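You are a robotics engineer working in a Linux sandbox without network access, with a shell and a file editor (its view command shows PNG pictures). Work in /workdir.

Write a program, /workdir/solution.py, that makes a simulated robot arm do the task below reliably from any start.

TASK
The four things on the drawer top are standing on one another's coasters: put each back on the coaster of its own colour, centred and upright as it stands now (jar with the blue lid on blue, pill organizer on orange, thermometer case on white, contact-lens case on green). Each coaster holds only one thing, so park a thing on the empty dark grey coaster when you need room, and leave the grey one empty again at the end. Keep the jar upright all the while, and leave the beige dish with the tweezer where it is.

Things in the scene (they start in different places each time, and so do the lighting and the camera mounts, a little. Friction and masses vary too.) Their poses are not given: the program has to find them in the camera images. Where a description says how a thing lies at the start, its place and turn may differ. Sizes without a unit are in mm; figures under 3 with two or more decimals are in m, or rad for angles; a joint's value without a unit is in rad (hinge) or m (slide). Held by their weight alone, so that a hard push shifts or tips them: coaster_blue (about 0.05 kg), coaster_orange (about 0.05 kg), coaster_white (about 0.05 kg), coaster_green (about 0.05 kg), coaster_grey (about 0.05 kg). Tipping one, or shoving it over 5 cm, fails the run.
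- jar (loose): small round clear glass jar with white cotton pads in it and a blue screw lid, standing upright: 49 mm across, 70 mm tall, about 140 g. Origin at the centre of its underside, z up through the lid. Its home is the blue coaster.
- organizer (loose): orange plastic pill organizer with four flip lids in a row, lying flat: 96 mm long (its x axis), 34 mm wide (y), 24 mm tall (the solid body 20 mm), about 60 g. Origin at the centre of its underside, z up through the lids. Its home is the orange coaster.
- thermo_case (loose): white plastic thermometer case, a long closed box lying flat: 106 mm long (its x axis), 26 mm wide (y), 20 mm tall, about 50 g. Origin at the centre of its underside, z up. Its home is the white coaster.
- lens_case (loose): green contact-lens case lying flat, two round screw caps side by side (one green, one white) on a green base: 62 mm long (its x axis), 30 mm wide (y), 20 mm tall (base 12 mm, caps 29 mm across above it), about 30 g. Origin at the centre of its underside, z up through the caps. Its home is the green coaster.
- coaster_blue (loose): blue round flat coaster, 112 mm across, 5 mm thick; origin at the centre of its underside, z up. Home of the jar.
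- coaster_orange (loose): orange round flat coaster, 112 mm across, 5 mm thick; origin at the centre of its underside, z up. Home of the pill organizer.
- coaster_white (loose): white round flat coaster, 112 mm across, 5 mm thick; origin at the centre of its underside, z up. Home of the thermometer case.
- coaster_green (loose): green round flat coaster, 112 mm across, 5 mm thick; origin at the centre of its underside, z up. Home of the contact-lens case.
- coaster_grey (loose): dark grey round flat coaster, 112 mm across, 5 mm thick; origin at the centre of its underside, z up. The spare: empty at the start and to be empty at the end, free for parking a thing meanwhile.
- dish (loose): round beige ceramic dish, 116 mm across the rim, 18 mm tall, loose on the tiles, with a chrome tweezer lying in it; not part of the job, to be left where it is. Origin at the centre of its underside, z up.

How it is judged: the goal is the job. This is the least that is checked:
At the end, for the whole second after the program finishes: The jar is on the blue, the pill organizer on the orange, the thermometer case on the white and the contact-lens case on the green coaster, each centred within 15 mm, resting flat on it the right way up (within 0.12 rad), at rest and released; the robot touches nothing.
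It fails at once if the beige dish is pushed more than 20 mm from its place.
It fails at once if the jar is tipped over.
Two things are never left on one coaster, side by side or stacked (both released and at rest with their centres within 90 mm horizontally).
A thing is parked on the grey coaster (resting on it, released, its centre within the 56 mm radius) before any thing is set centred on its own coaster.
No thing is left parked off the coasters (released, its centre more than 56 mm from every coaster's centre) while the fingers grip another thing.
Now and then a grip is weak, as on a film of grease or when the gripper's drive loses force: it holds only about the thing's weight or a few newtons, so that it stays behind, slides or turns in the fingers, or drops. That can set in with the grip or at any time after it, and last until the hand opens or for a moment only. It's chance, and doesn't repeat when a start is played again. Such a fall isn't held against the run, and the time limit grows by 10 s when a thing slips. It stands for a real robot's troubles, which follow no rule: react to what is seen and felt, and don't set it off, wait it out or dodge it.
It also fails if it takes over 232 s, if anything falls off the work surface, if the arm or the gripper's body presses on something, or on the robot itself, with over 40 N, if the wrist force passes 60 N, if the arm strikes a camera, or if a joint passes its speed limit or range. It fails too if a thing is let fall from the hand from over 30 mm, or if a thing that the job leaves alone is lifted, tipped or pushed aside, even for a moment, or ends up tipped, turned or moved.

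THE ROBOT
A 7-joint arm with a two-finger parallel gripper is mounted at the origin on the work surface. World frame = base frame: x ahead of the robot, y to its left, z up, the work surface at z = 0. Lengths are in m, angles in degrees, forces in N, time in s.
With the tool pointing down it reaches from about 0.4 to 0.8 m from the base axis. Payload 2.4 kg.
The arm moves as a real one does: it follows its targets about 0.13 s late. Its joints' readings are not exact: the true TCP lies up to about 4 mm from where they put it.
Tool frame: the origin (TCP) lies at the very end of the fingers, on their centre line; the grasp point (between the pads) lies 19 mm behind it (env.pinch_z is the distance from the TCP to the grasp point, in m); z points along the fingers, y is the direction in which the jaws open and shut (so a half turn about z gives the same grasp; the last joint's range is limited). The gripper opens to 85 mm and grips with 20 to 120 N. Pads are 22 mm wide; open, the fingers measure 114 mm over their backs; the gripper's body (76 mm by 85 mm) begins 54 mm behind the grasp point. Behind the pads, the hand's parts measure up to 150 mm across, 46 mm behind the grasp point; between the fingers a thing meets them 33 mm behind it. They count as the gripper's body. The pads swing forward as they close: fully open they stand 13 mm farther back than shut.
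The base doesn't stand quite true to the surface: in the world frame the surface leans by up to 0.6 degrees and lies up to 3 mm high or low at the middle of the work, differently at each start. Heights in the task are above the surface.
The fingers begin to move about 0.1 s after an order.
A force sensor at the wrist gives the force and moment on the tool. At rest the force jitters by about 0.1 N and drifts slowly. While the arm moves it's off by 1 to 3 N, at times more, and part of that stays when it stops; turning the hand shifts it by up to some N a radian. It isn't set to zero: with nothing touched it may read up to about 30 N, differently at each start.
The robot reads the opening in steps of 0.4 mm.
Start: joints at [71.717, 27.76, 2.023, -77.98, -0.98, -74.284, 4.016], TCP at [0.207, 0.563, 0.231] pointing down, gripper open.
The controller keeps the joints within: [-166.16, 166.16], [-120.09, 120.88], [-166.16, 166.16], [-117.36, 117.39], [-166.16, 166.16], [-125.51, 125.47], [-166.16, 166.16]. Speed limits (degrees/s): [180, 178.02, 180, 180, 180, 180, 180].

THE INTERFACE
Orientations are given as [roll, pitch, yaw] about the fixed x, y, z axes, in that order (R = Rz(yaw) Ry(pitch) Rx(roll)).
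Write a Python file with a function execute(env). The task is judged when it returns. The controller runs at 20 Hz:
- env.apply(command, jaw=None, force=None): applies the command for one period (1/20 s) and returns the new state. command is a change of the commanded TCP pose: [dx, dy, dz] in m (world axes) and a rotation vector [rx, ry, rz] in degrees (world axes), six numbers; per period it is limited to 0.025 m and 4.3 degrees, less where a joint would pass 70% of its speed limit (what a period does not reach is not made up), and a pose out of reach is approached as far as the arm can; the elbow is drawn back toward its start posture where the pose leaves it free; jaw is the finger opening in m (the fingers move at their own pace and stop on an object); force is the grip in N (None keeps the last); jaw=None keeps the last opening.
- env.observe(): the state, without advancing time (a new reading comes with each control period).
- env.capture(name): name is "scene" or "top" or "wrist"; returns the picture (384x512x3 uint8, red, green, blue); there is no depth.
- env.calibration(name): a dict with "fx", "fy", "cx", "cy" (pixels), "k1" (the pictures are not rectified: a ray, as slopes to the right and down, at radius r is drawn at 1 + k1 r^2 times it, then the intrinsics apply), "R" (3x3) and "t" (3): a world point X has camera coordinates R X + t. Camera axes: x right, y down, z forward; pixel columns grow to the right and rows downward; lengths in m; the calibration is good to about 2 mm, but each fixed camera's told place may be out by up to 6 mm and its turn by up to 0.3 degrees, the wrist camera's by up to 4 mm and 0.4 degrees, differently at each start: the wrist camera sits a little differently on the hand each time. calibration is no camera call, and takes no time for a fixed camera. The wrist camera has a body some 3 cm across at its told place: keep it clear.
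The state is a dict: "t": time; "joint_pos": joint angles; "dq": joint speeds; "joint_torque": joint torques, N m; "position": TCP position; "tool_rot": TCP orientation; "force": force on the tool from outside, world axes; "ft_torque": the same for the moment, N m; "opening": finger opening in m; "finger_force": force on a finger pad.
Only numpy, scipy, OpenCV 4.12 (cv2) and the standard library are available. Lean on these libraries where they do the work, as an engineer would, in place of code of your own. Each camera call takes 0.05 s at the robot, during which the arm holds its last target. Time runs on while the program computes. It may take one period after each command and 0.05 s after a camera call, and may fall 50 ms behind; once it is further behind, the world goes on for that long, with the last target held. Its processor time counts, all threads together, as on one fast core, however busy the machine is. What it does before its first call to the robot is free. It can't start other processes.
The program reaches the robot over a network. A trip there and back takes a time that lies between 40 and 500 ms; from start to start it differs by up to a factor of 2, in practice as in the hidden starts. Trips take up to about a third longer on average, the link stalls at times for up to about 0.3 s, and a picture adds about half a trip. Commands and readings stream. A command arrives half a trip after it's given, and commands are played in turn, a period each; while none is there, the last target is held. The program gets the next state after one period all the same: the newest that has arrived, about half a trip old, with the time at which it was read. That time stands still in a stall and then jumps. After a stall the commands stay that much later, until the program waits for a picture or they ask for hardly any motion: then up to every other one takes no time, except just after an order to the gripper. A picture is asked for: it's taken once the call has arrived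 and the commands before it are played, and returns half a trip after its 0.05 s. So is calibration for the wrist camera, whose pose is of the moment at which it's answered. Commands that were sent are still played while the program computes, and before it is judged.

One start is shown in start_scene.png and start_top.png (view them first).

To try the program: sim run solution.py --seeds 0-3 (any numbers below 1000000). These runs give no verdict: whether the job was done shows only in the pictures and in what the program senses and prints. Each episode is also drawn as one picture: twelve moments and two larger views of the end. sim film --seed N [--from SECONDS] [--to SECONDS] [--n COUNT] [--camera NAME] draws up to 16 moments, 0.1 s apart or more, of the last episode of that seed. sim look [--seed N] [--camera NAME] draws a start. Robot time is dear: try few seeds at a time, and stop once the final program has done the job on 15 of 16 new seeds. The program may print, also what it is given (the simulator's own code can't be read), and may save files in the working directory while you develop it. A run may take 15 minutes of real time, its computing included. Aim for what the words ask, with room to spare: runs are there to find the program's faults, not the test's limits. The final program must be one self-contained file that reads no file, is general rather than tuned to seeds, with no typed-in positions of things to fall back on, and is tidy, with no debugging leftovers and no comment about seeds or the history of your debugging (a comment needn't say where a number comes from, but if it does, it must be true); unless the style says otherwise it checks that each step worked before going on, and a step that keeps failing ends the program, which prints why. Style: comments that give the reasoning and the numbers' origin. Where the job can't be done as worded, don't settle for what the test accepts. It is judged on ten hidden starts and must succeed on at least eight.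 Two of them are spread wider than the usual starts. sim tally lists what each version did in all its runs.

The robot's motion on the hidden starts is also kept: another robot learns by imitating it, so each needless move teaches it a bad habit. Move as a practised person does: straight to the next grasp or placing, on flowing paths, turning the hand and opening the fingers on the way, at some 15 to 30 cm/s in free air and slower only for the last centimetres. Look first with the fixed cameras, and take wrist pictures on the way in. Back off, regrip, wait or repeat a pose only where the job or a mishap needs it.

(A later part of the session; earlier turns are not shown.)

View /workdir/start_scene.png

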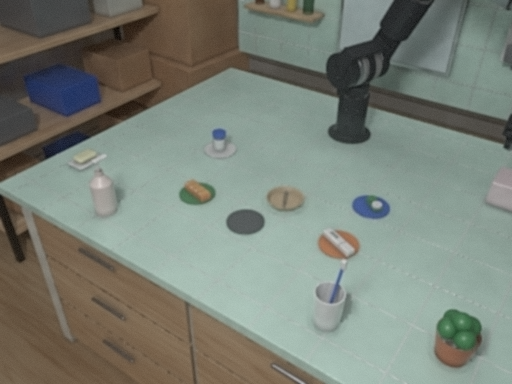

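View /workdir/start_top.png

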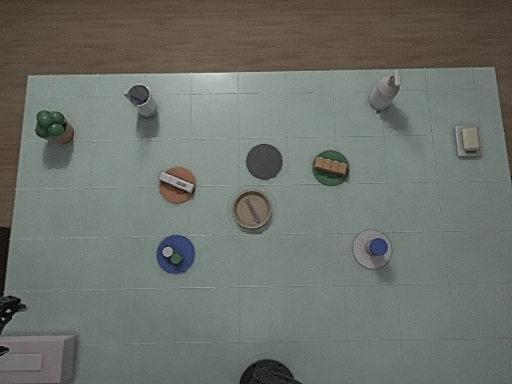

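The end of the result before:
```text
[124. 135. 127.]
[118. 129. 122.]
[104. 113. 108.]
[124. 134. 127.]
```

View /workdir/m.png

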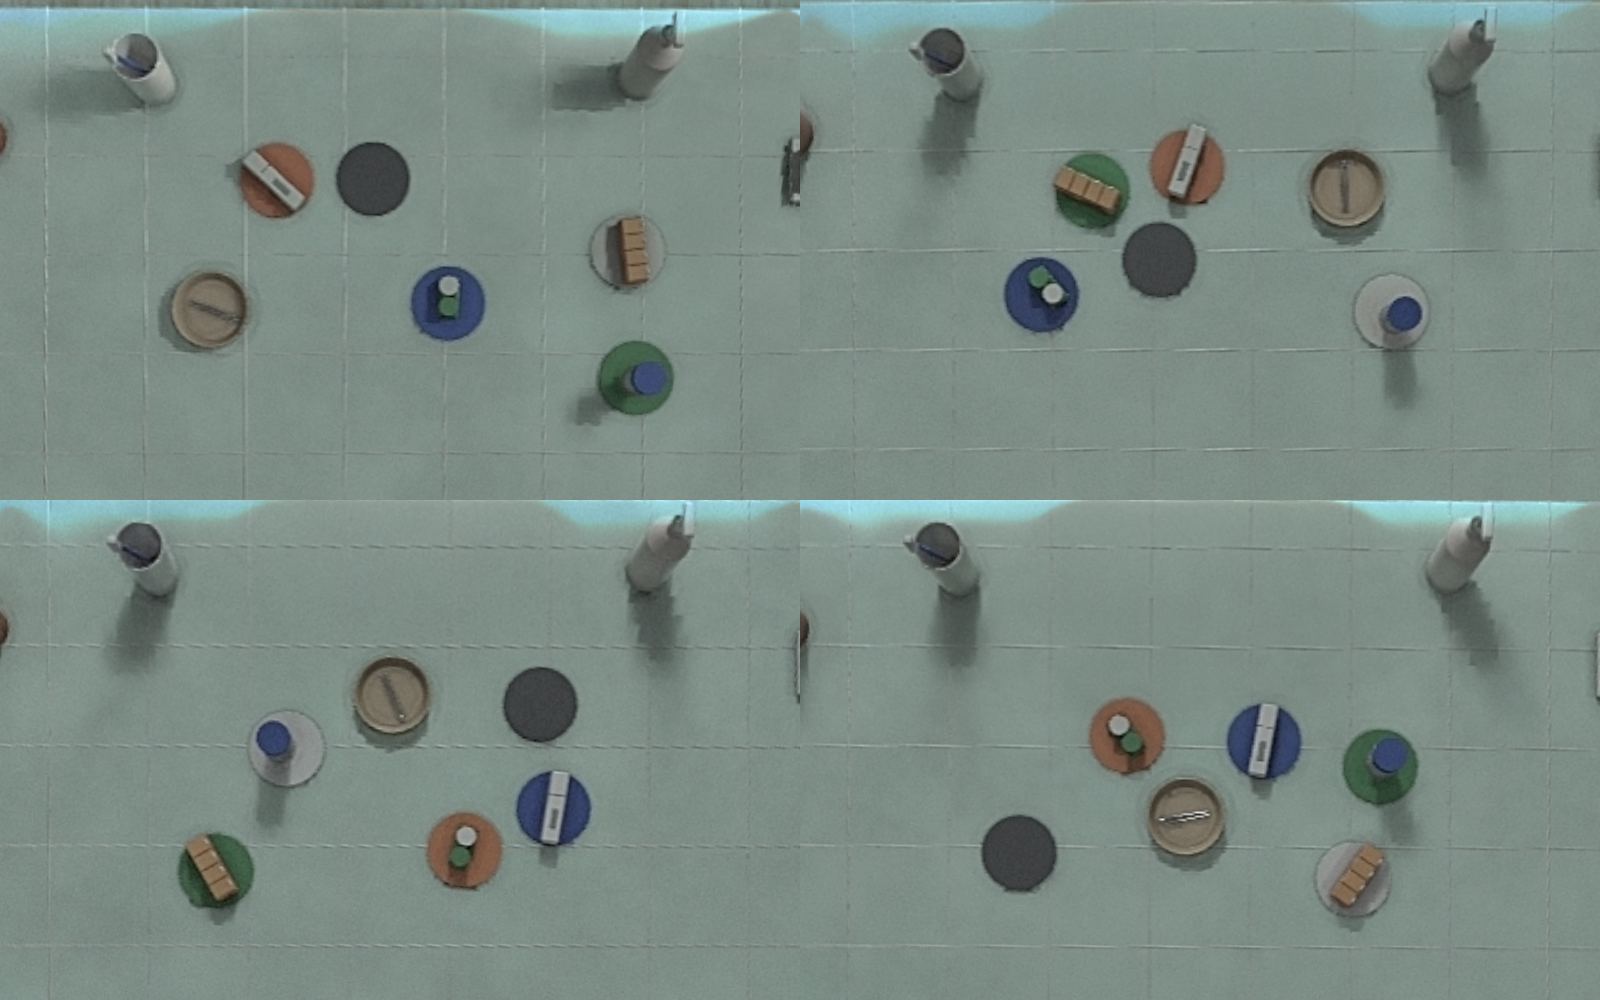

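```bash
cd /workdir; cat > probe1.py <<'E'
import pickle, time, numpy as np
from scipy.spatial.transform import Rotation as Ro
def execute(env):
    s=env.observe(); log=[]; pics=[]
    cal=env.calibration('wrist'); s0=env.observe()
    cur=np.r_[s['position'],s['tool_rot'][2]]
    def step(p,**k):
        nonlocal cur
        d=p-cur; cur=p.copy(); s=env.apply([*d[:3],0,0,d[3]],**k); log.append((cur,k,s)); return s
    def go(p,v=0.2,**k):
        p=np.array(p,float); a=cur.copy(); n=int(max(np.linalg.norm((p-a)[:3])/v,abs(p[3]-a[3])/40,0.6)*20)
        for u in np.arange(1,n+1)/n: step(a+(p-a)*(3*u*u-2*u**3),**k)
    def hold(n,**k):
        for i in range(n): step(cur,**k)
    def pic(tag):
        a=env.observe(); im=env.capture('wrist'); b=env.observe(); pics.append((tag,im,b))
        print(tag,a['t'],b['t'],np.round(cur,4),b['position'].round(4),b['tool_rot'].round(2),b['joint_pos'].round(1),b['opening'],b['finger_force'],b['force'].round(1))
    for name,x,y,yaw,z,op in [('lens',.596,.11,37,.016,.07),('thermo',.589,-.096,-8,.016,.07),('jar',.552,-.267,-20,.045,.085),('org',.384,-.232,-35,.016,.07)]:
        go([x,y,z+.09,yaw],jaw=op); hold(3); pic(name)
        go([x,y,z,yaw],0.08); hold(3); pic(name+'_low')
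        hold(20,jaw=0,force=40); pic(name+'_grip')
        hold(14,jaw=op)
        go([x,y,.12,yaw])
    go([.35,-.19,.06,-35]); hold(5); pic('inner')
    pickle.dump((cal,s0,log,pics),open('/workdir/data/p1.pkl','wb'))
E
sim run probe1.py --seeds 0
python3 -c "
import pickle,cv2,numpy as np
cal,s0,log,pics=pickle.load(open('data/p1.pkl','rb'))
im=[p[1][...,::-1] for p in pics]
cv2.imwrite('m.png',np.vstack([np.hstack(im[i:i+3]) for i in range(0,12,3)]))
for c,k,s in log[:190]: print(s['t'],c.round(4),s['position'].round(4),k.get('jaw'),round(s['opening'],4),round(s['finger_force'],1),s['force'].round(1))
"
```

View /workdir/m.png

```text
seed 0: ran (29.15 s)
  peaks (forces smoothed over 0.04 s; joint_speed as a share of its limit): {'wrist_N': 17.62, 'joint_speed': 0.26}
  printed:
    lens 3.2833 3.7083 [ 0.596  0.11   0.106 37.   ] [0.596  0.1109 0.1059] [-1.7997e+02  3.0000e-02  3.7060e+01] [ 18.4  37.   -7.1 -83.2   4.9 -60.1 -26.7] 0.070005 0.0 [  5.8   5.8 -11.8]
    lens_low 4.9833 5.45 [5.96e-01 1.10e-01 1.60e-02 3.70e+01] [0.5961 0.1104 0.0161] [-1.7999e+02  3.0000e-02  3.7000e+01] [ 16.1  43.   -3.6 -87.1   3.2 -50.  -25.6] 0.070005 0.0 [  5.9   5.8 -11.6]
    lens_grip 6.4667 6.9417 [5.96e-01 1.10e-01 1.60e-02 3.70e+01] [0.5964 0.1103 0.0165] [ 1.7998e+02 -3.0000e-02  3.7000e+01] [ 15.2  42.7  -2.3 -87.5   2.  -49.9 -24.7] 0.027643 39.69119627494365 [ 7.1  6.  -8.6]
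    thermo 9.45 9.95 [ 0.589 -0.096  0.106 -8.   ] [ 0.589  -0.0951  0.1055] [-1.7996e+02  1.0000e-01 -7.9900e+00] [  0.3  36.6  -9.4 -84.5   6.5 -59.5  -2.6] 0.070005 0.0 [  7.3   2.6 -11.5]
    thermo_low 11.2 11.65 [ 0.589 -0.096  0.016 -8.   ] [ 0.5891 -0.0957  0.0159] [ 1.8e+02  4.0e-02 -8.0e+00] [ -2.5  42.5  -5.1 -88.5   4.6 -49.2  -1.2] 0.070005 0.0 [  7.5   2.7 -11.4]
    thermo_grip 12.6417 13.0917 [ 0.589 -0.096  0.016 -8.   ] [ 0.5891 -0.0956  0.0163] [-1.7999e+02  2.0000e-02 -8.0000e+00] [ -3.6  42.   -3.4 -89.    3.1 -49.1  -0.1] 0.025848 10.078307837247849 [  7.8   2.7 -11.2]
    jar 15.35 15.8667 [  0.552  -0.267   0.135 -20.   ] [ 0.5522 -0.2659  0.1349] [-1.7995e+02  4.0000e-02 -1.9970e+01] [-20.   35.2  -4.  -81.1   2.6 -63.8  -4.3] 0.085083 0.0 [  7.3   1.8 -11.6]
    jar_low 17.125 17.6083 [  0.552  -0.267   0.045 -20.   ] [ 0.5522 -0.2667  0.0452] [-1.8e+02  1.0e-02 -2.0e+01] [-21.4  40.9  -1.8 -85.6   1.5 -53.5  -3.6] 0.085083 0.0 [  7.2   1.4 -11.8]
    jar_grip 18.625 19.0667 [  0.552  -0.267   0.045 -20.   ] [ 0.5521 -0.2666  0.0453] [-1.8e+02  2.0e-02 -2.0e+01] [-22.   40.7  -0.9 -85.8   0.7 -53.5  -3.1] 0.047388 41.11949812620878 [  7.8   0.9 -11.3]
    org 21.375 21.8417 [  0.384  -0.232   0.106 -35.   ] [ 0.3852 -0.2321  0.1068] [-1.7999e+02 -5.0000e-02 -3.4940e+01] [ -19.7   20.3   -8.4 -110.2    3.8  -49.8    4.9] 0.070005 0.0 [  7.4   0.7 -11.3]
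    org_low 23.0417 23.6083 [ 3.84e-01 -2.32e-01  1.60e-02 -3.50e+01] [ 0.3843 -0.2318  0.0166] [-1.8e+02 -2.0e-02 -3.5e+01] [ -20.6   29.5   -7.5 -113.6    6.1  -37.2    3. ] 0.070005 0.0 [  7.1   0.3 -11.6]
    org_grip 24.6083 25.0833 [ 3.84e-01 -2.32e-01  1.60e-02 -3.50e+01] [ 0.3843 -0.2318  0.0166] [-1.8e+02 -3.0e-02 -3.5e+01] [ -20.6   29.5   -7.5 -113.6    6.1  -37.2    3. ] 0.032669 40.98098874092102 [6.7 1.3 6. ]
    inner 27.2417 27.7 [  0.35  -0.19   0.06 -35.  ] [ 0.3498 -0.1888  0.0598] [ 1.7998e+02  1.3000e-01 -3.4900e+01] [  -5.1   23.8  -21.7 -117.1   13.1  -41.4   -0. ] 0.070005 0.0 [  6.9   0.4 -11.7]
seed 0 drawn, picture: /workdir/pics/film_5_0.png
1 run
0.1833 [ 0.2074  0.5623  0.2308 69.7657] [0.2072 0.5627 0.2309] 0.07 0.0854 0.0 [  3.7   7.  -11.6]
0.2333 [ 0.2084  0.5612  0.2305 69.6858] [0.2071 0.5627 0.2309] 0.07 0.0854 0.0 [  3.6   6.9 -11.6]
0.2667 [ 0.2099  0.5594  0.23   69.555 ] [0.2071 0.5627 0.2309] 0.07 0.0854 0.0 [  3.6   6.9 -11.6]
0.325 [ 0.2121  0.5569  0.2293 69.3749] [0.2072 0.5627 0.2309] 0.07 0.0854 0.0 [  3.6   7.  -11.6]
0.3667 [ 0.2148  0.5538  0.2285 69.1475] [0.2071 0.5627 0.2309] 0.07 0.0854 0.0 [  3.6   6.8 -11.7]
0.4167 [ 0.218   0.55    0.2274 68.8745] [0.2071 0.5627 0.2309] 0.07 0.0854 0.0 [  3.5   6.9 -11.6]
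0.4667 [ 0.2218  0.5456  0.2262 68.5578] [0.2071 0.5627 0.2309] 0.07 0.0854 0.0 [  3.5   6.9 -11.6]
0.5083 [ 0.226   0.5407  0.2248 68.1992] [0.2071 0.5627 0.231 ] 0.07 0.084 0.0 [  3.6   7.  -11.9]
0.575 [ 0.2307  0.5352  0.2233 67.8005] [0.2072 0.5625 0.2312] 0.07 0.0754 0.0 [  3.2   7.4 -11.9]
0.625 [ 0.2359  0.5292  0.2217 67.3636] [0.2081 0.5617 0.2309] 0.07 0.0704 0.0 [  3.    7.4 -11.8]
0.6917 [ 0.2415  0.5226  0.2199 66.8902] [0.2102 0.559  0.23  ] 0.07 0.07 0.0 [  2.6   7.7 -11.6]
0.7167 [ 0.2476  0.5156  0.2179 66.3823] [0.2115 0.5576 0.2296] 0.07 0.07 0.0 [  2.8   7.  -11.8]
0.7667 [ 0.254   0.5081  0.2159 65.8415] [0.2144 0.5542 0.2287] 0.07 0.07 0.0 [  2.2   7.  -10.6]
0.8167 [ 0.2607  0.5003  0.2137 65.2697] [0.2179 0.5503 0.2276] 0.07 0.07 0.0 [  2.4   7.2 -11.1]
0.9 [ 0.2679  0.492   0.2114 64.6688] [0.2248 0.5425 0.2256] 0.07 0.07 0.0 [  3.    6.8 -11.9]
0.9417 [ 0.2753  0.4833  0.209  64.0406] [0.2287 0.5381 0.2244] 0.07 0.07 0.0 [  3.1   6.4 -12.2]
0.9917 [ 0.2831  0.4743  0.2065 63.3869] [0.2337 0.5323 0.2228] 0.07 0.07 0.0 [  3.5   7.5 -12. ]
1.025 [ 0.2911  0.4649  0.2039 62.7095] [0.2373 0.5282 0.2217] 0.07 0.07 0.0 [  5.    7.9 -11.6]
1.0583 [ 0.2994  0.4553  0.2013 62.0102] [0.2411 0.5238 0.2205] 0.07 0.07 0.0 [  3.4   7.9 -11.5]
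1.1083 [ 0.3079  0.4453  0.1985 61.2909] [0.2471 0.5168 0.2186] 0.07 0.07 0.0 [  3.8   7.6 -11.8]
1.1417 [ 0.3167  0.4351  0.1957 60.5534] [0.2513 0.512  0.2173] 0.07 0.07 0.0 [  3.9   7.7 -11.5]
1.1917 [ 0.3256  0.4247  0.1928 59.7994] [0.2579 0.5044 0.2152] 0.07 0.07 0.0 [  4.1   7.1 -11.8]
1.3 [ 0.3347  0.4141  0.1899 59.0309] [0.2735 0.4864 0.2102] 0.07 0.07 0.0 [  2.6   6.9 -11.9]
1.3417 [ 0.344   0.4033  0.1869 58.2497] [0.2798 0.479  0.2082] 0.07 0.07 0.0 [  3.3   7.6 -13. ]
1.3917 [ 0.3534  0.3924  0.1839 57.4575] [0.2877 0.4698 0.2057] 0.07 0.07 0.0 [  4.   8. -12.]
1.45 [ 0.3629  0.3813  0.1809 56.6562] [0.2972 0.4587 0.2026] 0.07 0.07 0.0 [  3.9   5.8 -11.7]
1.4917 [ 0.3725  0.3702  0.1778 55.8476] [0.3042 0.4506 0.2003] 0.07 0.07 0.0 [  4.6   7.7 -11.4]
1.525 [ 0.3821  0.3589  0.1747 55.0336] [0.31   0.4439 0.1985] 0.07 0.07 0.0 [  3.5   7.7 -11.3]
1.575 [ 0.3918  0.3477  0.1716 54.2159] [0.3187 0.4337 0.1957] 0.07 0.07 0.0 [  3.6   7.3 -11.7]
1.6083 [ 0.4016  0.3363  0.1685 53.3964] [0.3246 0.4268 0.1938] 0.07 0.07 0.0 [  4.3   8.4 -10.8]
1.6583 [ 0.4113  0.325   0.1653 52.5768] [0.3336 0.4163 0.1909] 0.07 0.07 0.0 [  4.7   6.8 -10.9]
1.7333 [ 0.421   0.3137  0.1622 51.7591] [0.3475 0.4001 0.1865] 0.07 0.07 0.0 [  5.4   7.7 -11.9]
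1.775 [ 0.4306  0.3025  0.1591 50.9451] [0.3553 0.391  0.1843] 0.07 0.07 0.0 [  4.    7.9 -12.3]
1.8083 [ 0.4402  0.2913  0.156  50.1365] [0.3616 0.3837 0.1826] 0.07 0.07 0.0 [  4.1   7.4 -12.4]
1.8583 [ 0.4497  0.2803  0.153  49.3352] [0.3712 0.3726 0.18  ] 0.07 0.07 0.0 [  5.7   5.7 -11.8]
1.95 [ 0.4591  0.2693  0.15   48.543 ] [0.3889 0.352  0.1746] 0.07 0.07 0.0 [  6.2   6.6 -12.3]
1.9583 [ 0.4684  0.2586  0.147  47.7618] [0.3905 0.3501 0.174 ] 0.07 0.07 0.0 [  5.8   5.6 -11.8]
2.0083 [ 0.4775  0.248   0.1441 46.9933] [0.4002 0.3388 0.1709] 0.07 0.07 0.0 [  5.4   6.  -11.5]
2.05 [ 0.4864  0.2375  0.1412 46.2393] [0.4083 0.3294 0.1683] 0.07 0.07 0.0 [  6.4   6.8 -11.3]
2.1 [ 0.4952  0.2274  0.1384 45.5018] [0.4179 0.3181 0.1652] 0.07 0.07 0.0 [  4.6   6.6 -10.7]
2.1833 [ 0.5037  0.2174  0.1356 44.7825] [0.4333 0.2989 0.1595] 0.07 0.07 0.0 [  3.9   6.7 -12.2]
2.2333 [ 0.512   0.2078  0.133  44.0832] [0.4423 0.2873 0.156 ] 0.07 0.07 0.0 [  5.1   6.9 -11.3]
2.3 [ 0.52    0.1984  0.1304 43.4058] [0.4528 0.2742 0.1523] 0.07 0.07 0.0 [  5.5   6.9 -11.1]
2.35 [ 0.5278  0.1894  0.1279 42.7521] [0.4594 0.2665 0.1501] 0.07 0.07 0.0 [  4.9   6.7 -12.1]
2.4 [ 0.5352  0.1807  0.1255 42.1239] [0.4668 0.2584 0.1479] 0.07 0.07 0.0 [  4.9   6.7 -12.4]
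2.425 [ 0.5424  0.1724  0.1232 41.523 ] [0.4708 0.2539 0.1467] 0.07 0.07 0.0 [  5.    6.9 -12.4]
2.4583 [ 0.5491  0.1645  0.1211 40.9512] [0.4765 0.2475 0.145 ] 0.07 0.07 0.0 [  4.8   6.7 -12.2]
2.5083 [ 0.5556  0.1571  0.119  40.4104] [0.4852 0.2374 0.1422] 0.07 0.07 0.0 [  4.4   5.5 -12.5]
2.5833 [ 0.5616  0.1501  0.1171 39.9025] [0.4981 0.2222 0.138 ] 0.07 0.07 0.0 [  5.1   6.2 -11.4]
2.6417 [ 0.5672  0.1435  0.1153 39.4291] [0.5078 0.2106 0.1348] 0.07 0.07 0.0 [  5.5   6.1 -11.9]
2.6917 [ 0.5724  0.1375  0.1136 38.9922] [0.516  0.2008 0.1323] 0.07 0.07 0.0 [  5.    6.2 -11.9]
2.725 [ 0.5771  0.132   0.1121 38.5935] [0.5214 0.1942 0.1306] 0.07 0.07 0.0 [  6.4   6.9 -13.1]
2.775 [ 0.5814  0.127   0.1107 38.2349] [0.5291 0.1846 0.1282] 0.07 0.07 0.0 [  6.6   6.5 -13.1]
2.85 [ 0.5851  0.1227  0.1095 37.9182] [0.5401 0.1714 0.1248] 0.07 0.07 0.0 [  6.2   4.9 -11. ]
2.8917 [ 0.5883  0.1189  0.1085 37.6452] [0.5459 0.1647 0.1229] 0.07 0.07 0.0 [  5.8   4.8 -11.1]
2.9 [ 0.591   0.1158  0.1076 37.4178] [0.5471 0.1635 0.1226] 0.07 0.07 0.0 [  6.3   5.2 -11.3]
2.95 [ 0.5932  0.1133  0.1069 37.2377] [0.5537 0.156  0.1205] 0.07 0.07 0.0 [  6.4   6.  -11.1]
3.0417 [ 0.5947  0.1115  0.1064 37.1069] [0.5647 0.1434 0.1169] 0.07 0.07 0.0 [  5.8   5.8 -10.7]
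3.0833 [ 0.5957  0.1104  0.1061 37.027 ] [0.5691 0.1382 0.1154] 0.07 0.07 0.0 [  6.6   6.9 -11.1]
3.1083 [ 0.596  0.11   0.106 37.   ] [0.5716 0.1353 0.1146] 0.07 0.07 0.0 [  6.8   6.5 -11.9]
3.1583 [ 0.596  0.11   0.106 37.   ] [0.5762 0.1302 0.113 ] None 0.07 0.0 [  5.6   5.6 -12.2]
3.225 [ 0.596  0.11   0.106 37.   ] [0.5819 0.1243 0.1112] None 0.07 0.0 [  6.    4.8 -11.3]
3.2833 [ 0.596  0.11   0.106 37.   ] [0.5862 0.1201 0.1098] None 0.07 0.0 [  6.4   5.5 -11.8]
3.7917 [ 0.596   0.11    0.1055 37.    ] [0.5961 0.1109 0.1058] None 0.07 0.0 [  5.9   5.9 -11.8]
3.825 [ 0.596   0.11    0.1039 37.    ] [0.5961 0.1109 0.1059] None 0.07 0.0 [  5.9   5.8 -11.8]
3.8417 [ 0.596   0.11    0.1014 37.    ] [0.5961 0.1108 0.1059] None 0.07 0.0 [  5.9   5.8 -11.7]
3.8917 [ 0.596   0.11    0.0982 37.    ] [0.5961 0.1107 0.1059] None 0.07 0.0 [  5.9   5.9 -11.9]
3.9917 [ 0.596   0.11    0.0942 37.    ] [0.5962 0.1106 0.1061] None 0.07 0.0 [  5.8   6.1 -11.6]
4.0583 [ 0.596   0.11    0.0896 37.    ] [0.5963 0.1105 0.1063] None 0.07 0.0 [  5.8   6.  -11.5]
4.1083 [ 0.596   0.11    0.0845 37.    ] [0.5964 0.1105 0.1063] None 0.07 0.0 [  5.9   6.  -11.5]
4.1083 [ 0.596  0.11   0.079 37.   ] [0.5964 0.1105 0.1063] None 0.07 0.0 [  5.9   6.  -11.5]
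4.1583 [ 0.596   0.11    0.0731 37.    ] [0.5965 0.1105 0.106 ] None 0.07 0.0 [  5.9   5.5 -11.6]
4.2583 [ 0.596   0.11    0.0671 37.    ] [0.597  0.1107 0.1034] None 0.07 0.0 [  6.3   5.3 -10.8]
4.3 [ 0.596  0.11   0.061 37.   ] [0.597  0.1107 0.1011] None 0.07 0.0 [  6.2   5.7 -11.1]
4.35 [ 0.596   0.11    0.0549 37.    ] [0.5969 0.1106 0.0972] None 0.07 0.0 [  6.    5.3 -11.9]
4.3917 [ 0.596   0.11    0.0489 37.    ] [0.5967 0.1106 0.0933] None 0.07 0.0 [  5.4   6.4 -11.6]
4.425 [ 0.596  0.11   0.043 37.   ] [0.5965 0.1105 0.09  ] None 0.07 0.0 [  5.4   5.9 -11.6]
4.475 [ 0.596   0.11    0.0375 37.    ] [0.5964 0.1104 0.0848] None 0.07 0.0 [  6.2   6.5 -12. ]
4.5417 [5.96e-01 1.10e-01 3.24e-02 3.70e+01] [0.596  0.1103 0.078 ] None 0.07 0.0 [  6.4   6.5 -12.4]
4.6 [5.96e-01 1.10e-01 2.78e-02 3.70e+01] [0.5958 0.1102 0.0731] None 0.07 0.0 [  6.2   6.1 -11.4]
4.65 [5.96e-01 1.10e-01 2.38e-02 3.70e+01] [0.5963 0.1103 0.0686] None 0.07 0.0 [  6.4   5.7 -11.6]
4.7083 [5.96e-01 1.10e-01 2.06e-02 3.70e+01] [0.5965 0.1103 0.0625] None 0.07 0.0 [  5.8   5.2 -10.9]
4.7583 [5.96e-01 1.10e-01 1.81e-02 3.70e+01] [0.5964 0.1103 0.0565] None 0.07 0.0 [  5.8   5.3 -11.4]
4.7833 [5.96e-01 1.10e-01 1.65e-02 3.70e+01] [0.5963 0.1103 0.0535] None 0.07 0.0 [  5.6   5.4 -11.8]
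4.8333 [5.96e-01 1.10e-01 1.60e-02 3.70e+01] [0.5961 0.1103 0.0474] None 0.07 0.0 [  6.1   5.7 -12.1]
4.8917 [5.96e-01 1.10e-01 1.60e-02 3.70e+01] [0.596  0.1103 0.0406] None 0.07 0.0 [  6.1   5.7 -11.4]
4.9417 [5.96e-01 1.10e-01 1.60e-02 3.70e+01] [0.5959 0.1103 0.0353] None 0.07 0.0 [  6.4   6.  -11.3]
4.9833 [5.96e-01 1.10e-01 1.60e-02 3.70e+01] [0.5959 0.1102 0.0312] None 0.07 0.0 [  6.7   5.6 -11.3]
5.5 [5.96e-01 1.10e-01 1.60e-02 3.70e+01] [0.5961 0.1103 0.0161] 0 0.07 0.0 [  5.9   5.8 -11.7]
5.5667 [5.96e-01 1.10e-01 1.60e-02 3.70e+01] [0.5961 0.1103 0.016 ] 0 0.07 0.0 [  6.    5.7 -11.6]
5.6083 [5.96e-01 1.10e-01 1.60e-02 3.70e+01] [0.5961 0.1103 0.016 ] 0 0.07 0.0 [  6.    5.9 -11.5]
5.6583 [5.96e-01 1.10e-01 1.60e-02 3.70e+01] [0.5961 0.1103 0.016 ] 0 0.07 0.0 [  6.1   5.8 -11.6]
5.7 [5.96e-01 1.10e-01 1.60e-02 3.70e+01] [0.5961 0.1103 0.016 ] 0 0.07 0.0 [  5.9   5.8 -11.6]
5.75 [5.96e-01 1.10e-01 1.60e-02 3.70e+01] [0.5961 0.1103 0.016 ] 0 0.07 0.0 [  6.    5.7 -11.7]
5.8083 [5.96e-01 1.10e-01 1.60e-02 3.70e+01] [0.596  0.1103 0.016 ] 0 0.07 0.0 [  6.1   6.  -11.6]
5.8583 [5.96e-01 1.10e-01 1.60e-02 3.70e+01] [0.596  0.1103 0.0159] 0 0.0675 0.0 [  6.1   5.9 -11.8]
5.9083 [5.96e-01 1.10e-01 1.60e-02 3.70e+01] [0.596  0.1103 0.0159] 0 0.0607 0.0 [  6.1   5.8 -11.7]
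5.9583 [5.96e-01 1.10e-01 1.60e-02 3.70e+01] [0.596  0.1104 0.016 ] 0 0.0531 0.0 [  6.1   5.8 -11.7]
5.975 [5.96e-01 1.10e-01 1.60e-02 3.70e+01] [0.5961 0.1103 0.016 ] 0 0.0506 0.0 [  6.1   5.8 -11.5]
6.025 [5.96e-01 1.10e-01 1.60e-02 3.70e+01] [0.5961 0.1104 0.0161] 0 0.0431 0.0 [  6.    5.9 -11.6]
6.1083 [5.96e-01 1.10e-01 1.60e-02 3.70e+01] [0.5961 0.1103 0.0162] 0 0.0305 0.4 [  6.    6.1 -11.4]
6.1583 [5.96e-01 1.10e-01 1.60e-02 3.70e+01] [0.5964 0.1103 0.0165] 0 0.0276 39.2 [  5.9   6.1 -10.3]
6.2167 [5.96e-01 1.10e-01 1.60e-02 3.70e+01] [0.5964 0.1103 0.0166] 0 0.0276 39.3 [  6.2   5.7 -10.8]
6.2583 [5.96e-01 1.10e-01 1.60e-02 3.70e+01] [0.5964 0.1103 0.0165] 0 0.0276 39.5 [  6.4   5.8 -10.1]
6.3 [5.96e-01 1.10e-01 1.60e-02 3.70e+01] [0.5964 0.1103 0.0165] 0 0.0276 39.5 [ 6.4  5.9 -9.8]
6.3583 [5.96e-01 1.10e-01 1.60e-02 3.70e+01] [0.5964 0.1103 0.0165] 0 0.0276 39.5 [ 6.5  5.9 -9.9]
6.4083 [5.96e-01 1.10e-01 1.60e-02 3.70e+01] [0.5964 0.1104 0.0165] 0 0.0276 39.5 [ 6.5  5.9 -9.7]
6.4667 [5.96e-01 1.10e-01 1.60e-02 3.70e+01] [0.5964 0.1103 0.0165] 0 0.0276 39.6 [ 6.5  5.9 -9.4]
6.9917 [5.96e-01 1.10e-01 1.60e-02 3.70e+01] [0.5964 0.1103 0.0165] 0.07 0.0276 39.7 [ 7.3  6.1 -8.4]
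7.025 [5.96e-01 1.10e-01 1.60e-02 3.70e+01] [0.5964 0.1104 0.0165] 0.07 0.0276 39.7 [ 7.2  6.  -8.5]
7.075 [5.96e-01 1.10e-01 1.60e-02 3.70e+01] [0.5964 0.1103 0.0165] 0.07 0.0276 39.7 [ 7.2  6.1 -8.3]
7.1083 [5.96e-01 1.10e-01 1.60e-02 3.70e+01] [0.5964 0.1103 0.0165] 0.07 0.0276 39.7 [ 7.2  6.1 -8.3]
7.1583 [5.96e-01 1.10e-01 1.60e-02 3.70e+01] [0.5964 0.1103 0.0165] 0.07 0.0276 39.7 [ 7.3  6.1 -8.2]
7.2167 [5.96e-01 1.10e-01 1.60e-02 3.70e+01] [0.5964 0.1104 0.0165] 0.07 0.0276 39.8 [ 7.2  6.  -8. ]
7.2667 [5.96e-01 1.10e-01 1.60e-02 3.70e+01] [0.5964 0.1103 0.0165] 0.07 0.0276 39.8 [ 7.3  6.1 -7.9]
7.2917 [5.96e-01 1.10e-01 1.60e-02 3.70e+01] [0.5964 0.1104 0.0165] 0.07 0.0276 39.8 [ 7.2  6.2 -7.7]
7.3417 [5.96e-01 1.10e-01 1.60e-02 3.70e+01] [0.5961 0.1104 0.0163] 0.07 0.0312 0.0 [  6.4   5.6 -11.9]
7.425 [5.96e-01 1.10e-01 1.60e-02 3.70e+01] [0.5955 0.1104 0.0158] 0.07 0.0434 0.0 [  5.8   5.9 -11.5]
7.4917 [5.96e-01 1.10e-01 1.60e-02 3.70e+01] [0.5954 0.1103 0.0156] 0.07 0.0535 0.0 [  6.1   5.8 -11.6]
7.5417 [5.96e-01 1.10e-01 1.60e-02 3.70e+01] [0.5956 0.1104 0.0157] 0.07 0.0607 0.0 [  6.3   6.  -11.7]
7.575 [5.96e-01 1.10e-01 1.60e-02 3.70e+01] [0.5957 0.1103 0.0158] 0.07 0.0653 0.0 [  6.2   5.9 -11.8]
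7.625 [5.96e-01 1.10e-01 1.60e-02 3.70e+01] [0.5958 0.1103 0.016 ] 0.07 0.0696 0.0 [  6.1   5.9 -11.9]
7.6833 [5.96e-01 1.10e-01 1.80e-02 3.70e+01] [0.596  0.1103 0.0161] None 0.07 0.0 [  6.1   5.9 -11.6]
7.7333 [5.96e-01 1.10e-01 2.37e-02 3.70e+01] [0.5959 0.1103 0.0162] None 0.07 0.0 [  6.2   6.  -11.6]
7.7833 [5.96e-01 1.10e-01 3.22e-02 3.70e+01] [0.5959 0.1103 0.0162] None 0.07 0.0 [  6.3   6.  -11.9]
7.8333 [ 0.596  0.11   0.043 37.   ] [0.5959 0.1103 0.0162] None 0.07 0.0 [  6.2   6.  -11.6]
7.8833 [ 0.596   0.11    0.0551 37.    ] [0.5959 0.1103 0.0163] None 0.07 0.0 [  6.2   5.8 -11.6]
7.9333 [ 0.596  0.11   0.068 37.   ] [0.596  0.1103 0.0163] None 0.07 0.0 [  6.3   6.2 -11.7]
7.9833 [ 0.596   0.11    0.0809 37.    ] [0.596  0.1103 0.0164] None 0.07 0.0 [  6.    5.8 -12. ]
8.0417 [ 0.596  0.11   0.093 37.   ] [0.5962 0.1103 0.0174] None 0.07 0.0 [  6.4   6.1 -12.4]
8.0917 [ 0.596   0.11    0.1038 37.    ] [0.5951 0.1101 0.02  ] None 0.07 0.0 [  6.    6.2 -12.2]
8.1417 [ 0.596   0.11    0.1123 37.    ] [0.594  0.1098 0.0253] None 0.07 0.0 [  4.9   5.4 -12.9]
8.1917 [ 0.596  0.11   0.118 37.   ] [0.5938 0.1098 0.0337] None 0.07 0.0 [  5.6   6.6 -12.3]
8.225 [ 0.596  0.11   0.12  37.   ] [0.5942 0.1098 0.0407] None 0.07 0.0 [  5.4   6.4 -11.5]
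8.275 [ 0.596   0.1088  0.1199 36.7295] [0.5947 0.1099 0.0525] 0.07 0.07 0.0 [  6.4   5.8 -12. ]
8.3167 [ 0.5958  0.1052  0.1197 35.9519] [0.5951 0.11   0.063 ] 0.07 0.07 0.0 [  5.8   5.1 -11.6]
8.3667 [ 0.5956  0.0996  0.1193 34.7179] [0.5956 0.1101 0.0758] 0.07 0.07 0.0 [  5.3   4.4 -11.6]
8.4333 [ 0.5954  0.092   0.1188 33.0781] [0.596  0.1102 0.0921] 0.07 0.07 0.0 [  5.1   5.  -11. ]
8.4833 [ 0.5951  0.0829  0.1182 31.0834] [0.5964 0.1103 0.1028] 0.07 0.07 0.0 [  5.5   5.4 -10. ]
8.5417 [ 0.5947  0.0724  0.1174 28.7844] [0.5968 0.1104 0.1126] 0.07 0.07 0.0 [  6.    5.9 -10.8]
8.5917 [ 0.5943  0.0607  0.1166 26.2318] [0.597  0.1104 0.1177] 0.07 0.07 0.0 [  6.1   5.8 -11. ]
8.625 [ 0.5939  0.0481  0.1158 23.4763] [0.597  0.1103 0.1195] 0.07 0.07 0.0 [  6.    5.3 -11.1]
8.675 [ 0.5934  0.0348  0.1149 20.5687] [0.5966 0.1094 0.1202] 0.07 0.07 0.0 [  5.8   5.7 -11.7]
8.7 [ 0.593   0.021   0.114  17.5597] [0.5965 0.1086 0.1202] 0.07 0.07 0.0 [  5.8   5.9 -11.4]
8.75 [5.925e-01 7.000e-03 1.130e-01 1.450e+01] [0.5966 0.106  0.1201] 0.07 0.07 0.0 [  7.1   7.  -11.1]
8.8333 [ 5.92000e-01 -7.00000e-03  1.12000e-01  1.14403e+01] [0.5956 0.0961 0.1189] 0.07 0.07 0.0 [  5.9   6.7 -12.4]
8.875 [ 0.5916 -0.0208  0.1111  8.4313] [0.5953 0.0887 0.1181] 0.07 0.07 0.0 [  5.8   6.2 -12.8]
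8.9167 [ 0.5911 -0.0341  0.1102  5.5237] [0.5949 0.0801 0.1174] 0.07 0.07 0.0 [  5.7   5.9 -10.7]
8.975 [ 0.5907 -0.0467  0.1094  2.7682] [0.5944 0.0669 0.1165] 0.07 0.07 0.0 [  6.3   4.4 -10.3]
9.025 [ 0.5903 -0.0584  0.1086  0.2156] [0.5941 0.0549 0.1159] 0.07 0.07 0.0 [  6.6   4.9 -10.4]
9.0833 [ 0.5899 -0.0689  0.1078 -2.0834] [0.5937 0.0399 0.1155] 0.07 0.07 0.0 [  5.4   4.  -10.6]
9.1333 [ 0.5896 -0.078   0.1072 -4.0781] [0.5934 0.0263 0.1151] 0.07 0.07 0.0 [  7.4   4.1 -10.6]
9.1833 [ 0.5894 -0.0856  0.1067 -5.7179] [0.593  0.0125 0.1145] 0.07 0.07 0.0 [  7.2   3.8 -11.5]
9.2333 [ 0.5892 -0.0912  0.1063 -6.9519] [ 0.5926 -0.0015  0.1137] 0.07 0.07 0.0 [  7.1   4.5 -12.1]
9.2917 [ 0.589  -0.0948  0.1061 -7.7295] [ 0.5914 -0.0177  0.1123] 0.07 0.07 0.0 [  7.8   3.5 -12.3]
9.3417 [ 0.589 -0.096  0.106 -8.   ] [ 0.5902 -0.0311  0.1108] 0.07 0.07 0.0 [  7.8   3.8 -11.8]
9.3917 [ 0.589 -0.096  0.106 -8.   ] [ 0.5894 -0.0439  0.1097] None 0.07 0.0 [  6.    2.6 -10.8]
9.4333 [ 0.589 -0.096  0.106 -8.   ] [ 0.5889 -0.0538  0.109 ] None 0.07 0.0 [  7.4   3.9 -10.5]
9.45 [ 0.589 -0.096  0.106 -8.   ] [ 0.5888 -0.0576  0.1088] None 0.07 0.0 [  7.6   2.9 -10.6]
9.9917 [ 0.589  -0.096   0.1055 -8.    ] [ 0.5891 -0.0949  0.1056] None 0.07 0.0 [  7.2   2.6 -11.6]
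10.0417 [ 0.589  -0.096   0.1039 -8.    ] [ 0.5892 -0.095   0.1058] None 0.07 0.0 [  7.2   2.5 -11.6]
10.0833 [ 0.589  -0.096   0.1014 -8.    ] [ 0.5892 -0.0951  0.106 ] None 0.07 0.0 [  7.4   2.6 -11.5]
10.1333 [ 0.589  -0.096   0.0982 -8.    ] [ 0.5893 -0.0951  0.1061] None 0.07 0.0 [  7.6   2.6 -11.6]
10.1917 [ 0.589  -0.096   0.0942 -8.    ] [ 0.5893 -0.0952  0.1062] None 0.07 0.0 [  7.5   2.8 -11.3]
10.2417 [ 0.589  -0.096   0.0896 -8.    ] [ 0.5893 -0.0953  0.1063] None 0.07 0.0 [  7.3   2.6 -11.4]
10.2917 [ 0.589  -0.096   0.0845 -8.    ] [ 0.5894 -0.0955  0.1064] None 0.07 0.0 [  7.4   2.3 -11.5]
10.3417 [ 0.589 -0.096  0.079 -8.   ] [ 0.5896 -0.0956  0.1064] None 0.07 0.0 [  7.3   2.3 -11.6]
10.3833 [ 0.589  -0.096   0.0731 -8.    ] [ 0.59   -0.0956  0.1061] None 0.07 0.0 [  7.4   2.5 -11.5]
10.4333 [ 0.589  -0.096   0.0671 -8.    ] [ 0.5903 -0.0956  0.1053] None 0.07 0.0 [  7.7   2.6 -11.4]
10.4583 [ 0.589 -0.096  0.061 -8.   ] [ 0.5904 -0.0956  0.1047] None 0.07 0.0 [  7.6   2.8 -11.4]
10.475 [ 0.589  -0.096   0.0549 -8.    ] [ 0.5905 -0.0956  0.1041] None 0.07 0.0 [  7.8   2.7 -11. ]
10.525 [ 0.589  -0.096   0.0489 -8.    ] [ 0.5904 -0.0956  0.1016] None 0.07 0.0 [  7.4   2.3 -10.7]
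10.5917 [ 0.589 -0.096  0.043 -8.   ] [ 0.5901 -0.0956  0.0964] None 0.07 0.0 [  7.5   2.6 -10.9]
10.6417 [ 0.589  -0.096   0.0375 -8.    ] [ 0.5899 -0.0957  0.0916] None 0.07 0.0 [  7.9   1.2 -11.2]
10.7417 [ 0.589  -0.096   0.0324 -8.    ] [ 0.5895 -0.0957  0.0805] None 0.07 0.0 [  7.9   1.9 -11.1]
10.775 [ 0.589  -0.096   0.0278 -8.    ] [ 0.5894 -0.0957  0.0766] None 0.07 0.0 [  6.6   1.7 -10.9]
10.825 [ 0.589  -0.096   0.0238 -8.    ] [ 0.5892 -0.0957  0.0705] None 0.07 0.0 [  7.2   1.5 -11.7]
10.8833 [ 0.589  -0.096   0.0206 -8.    ] [ 0.5892 -0.0957  0.0633] None 0.07 0.0 [  7.5   2.2 -11.2]
10.9333 [ 0.589  -0.096   0.0181 -8.    ] [ 0.5891 -0.0957  0.0572] None 0.07 0.0 [  7.7   1.8 -12.1]
10.9833 [ 0.589  -0.096   0.0165 -8.    ] [ 0.5891 -0.0957  0.0511] None 0.07 0.0 [  7.6   2.1 -11.7]
11.0333 [ 0.589 -0.096  0.016 -8.   ] [ 0.589  -0.0957  0.0453] None 0.07 0.0 [  7.7   1.9 -11.4]
11.0833 [ 0.589 -0.096  0.016 -8.   ] [ 0.589  -0.0956  0.0397] None 0.07 0.0 [  7.4   2.  -12.5]
11.15 [ 0.589 -0.096  0.016 -8.   ] [ 0.589  -0.0956  0.0329] None 0.07 0.0 [  6.9   2.6 -12.2]
11.2 [ 0.589 -0.096  0.016 -8.   ] [ 0.589  -0.0957  0.0284] None 0.07 0.0 [  6.7   3.2 -12.3]
11.6917 [ 0.589 -0.096  0.016 -8.   ] [ 0.589  -0.0957  0.0159] 0 0.07 0.0 [  7.4   2.5 -11.4]
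11.7417 [ 0.589 -0.096  0.016 -8.   ] [ 0.589  -0.0957  0.0159] 0 0.07 0.0 [  7.5   2.5 -11.5]
11.7667 [ 0.589 -0.096  0.016 -8.   ] [ 0.589  -0.0957  0.0159] 0 0.07 0.0 [  7.5   2.5 -11.6]
11.8083 [ 0.589 -0.096  0.016 -8.   ] [ 0.589  -0.0957  0.0159] 0 0.07 0.0 [  7.5   2.6 -11.6]
11.8583 [ 0.589 -0.096  0.016 -8.   ] [ 0.589  -0.0957  0.0159] 0 0.07 0.0 [  7.5   2.7 -11.5]
11.9417 [ 0.589 -0.096  0.016 -8.   ] [ 0.589  -0.0957  0.0159] 0 0.07 0.0 [  7.7   2.6 -11.6]
```

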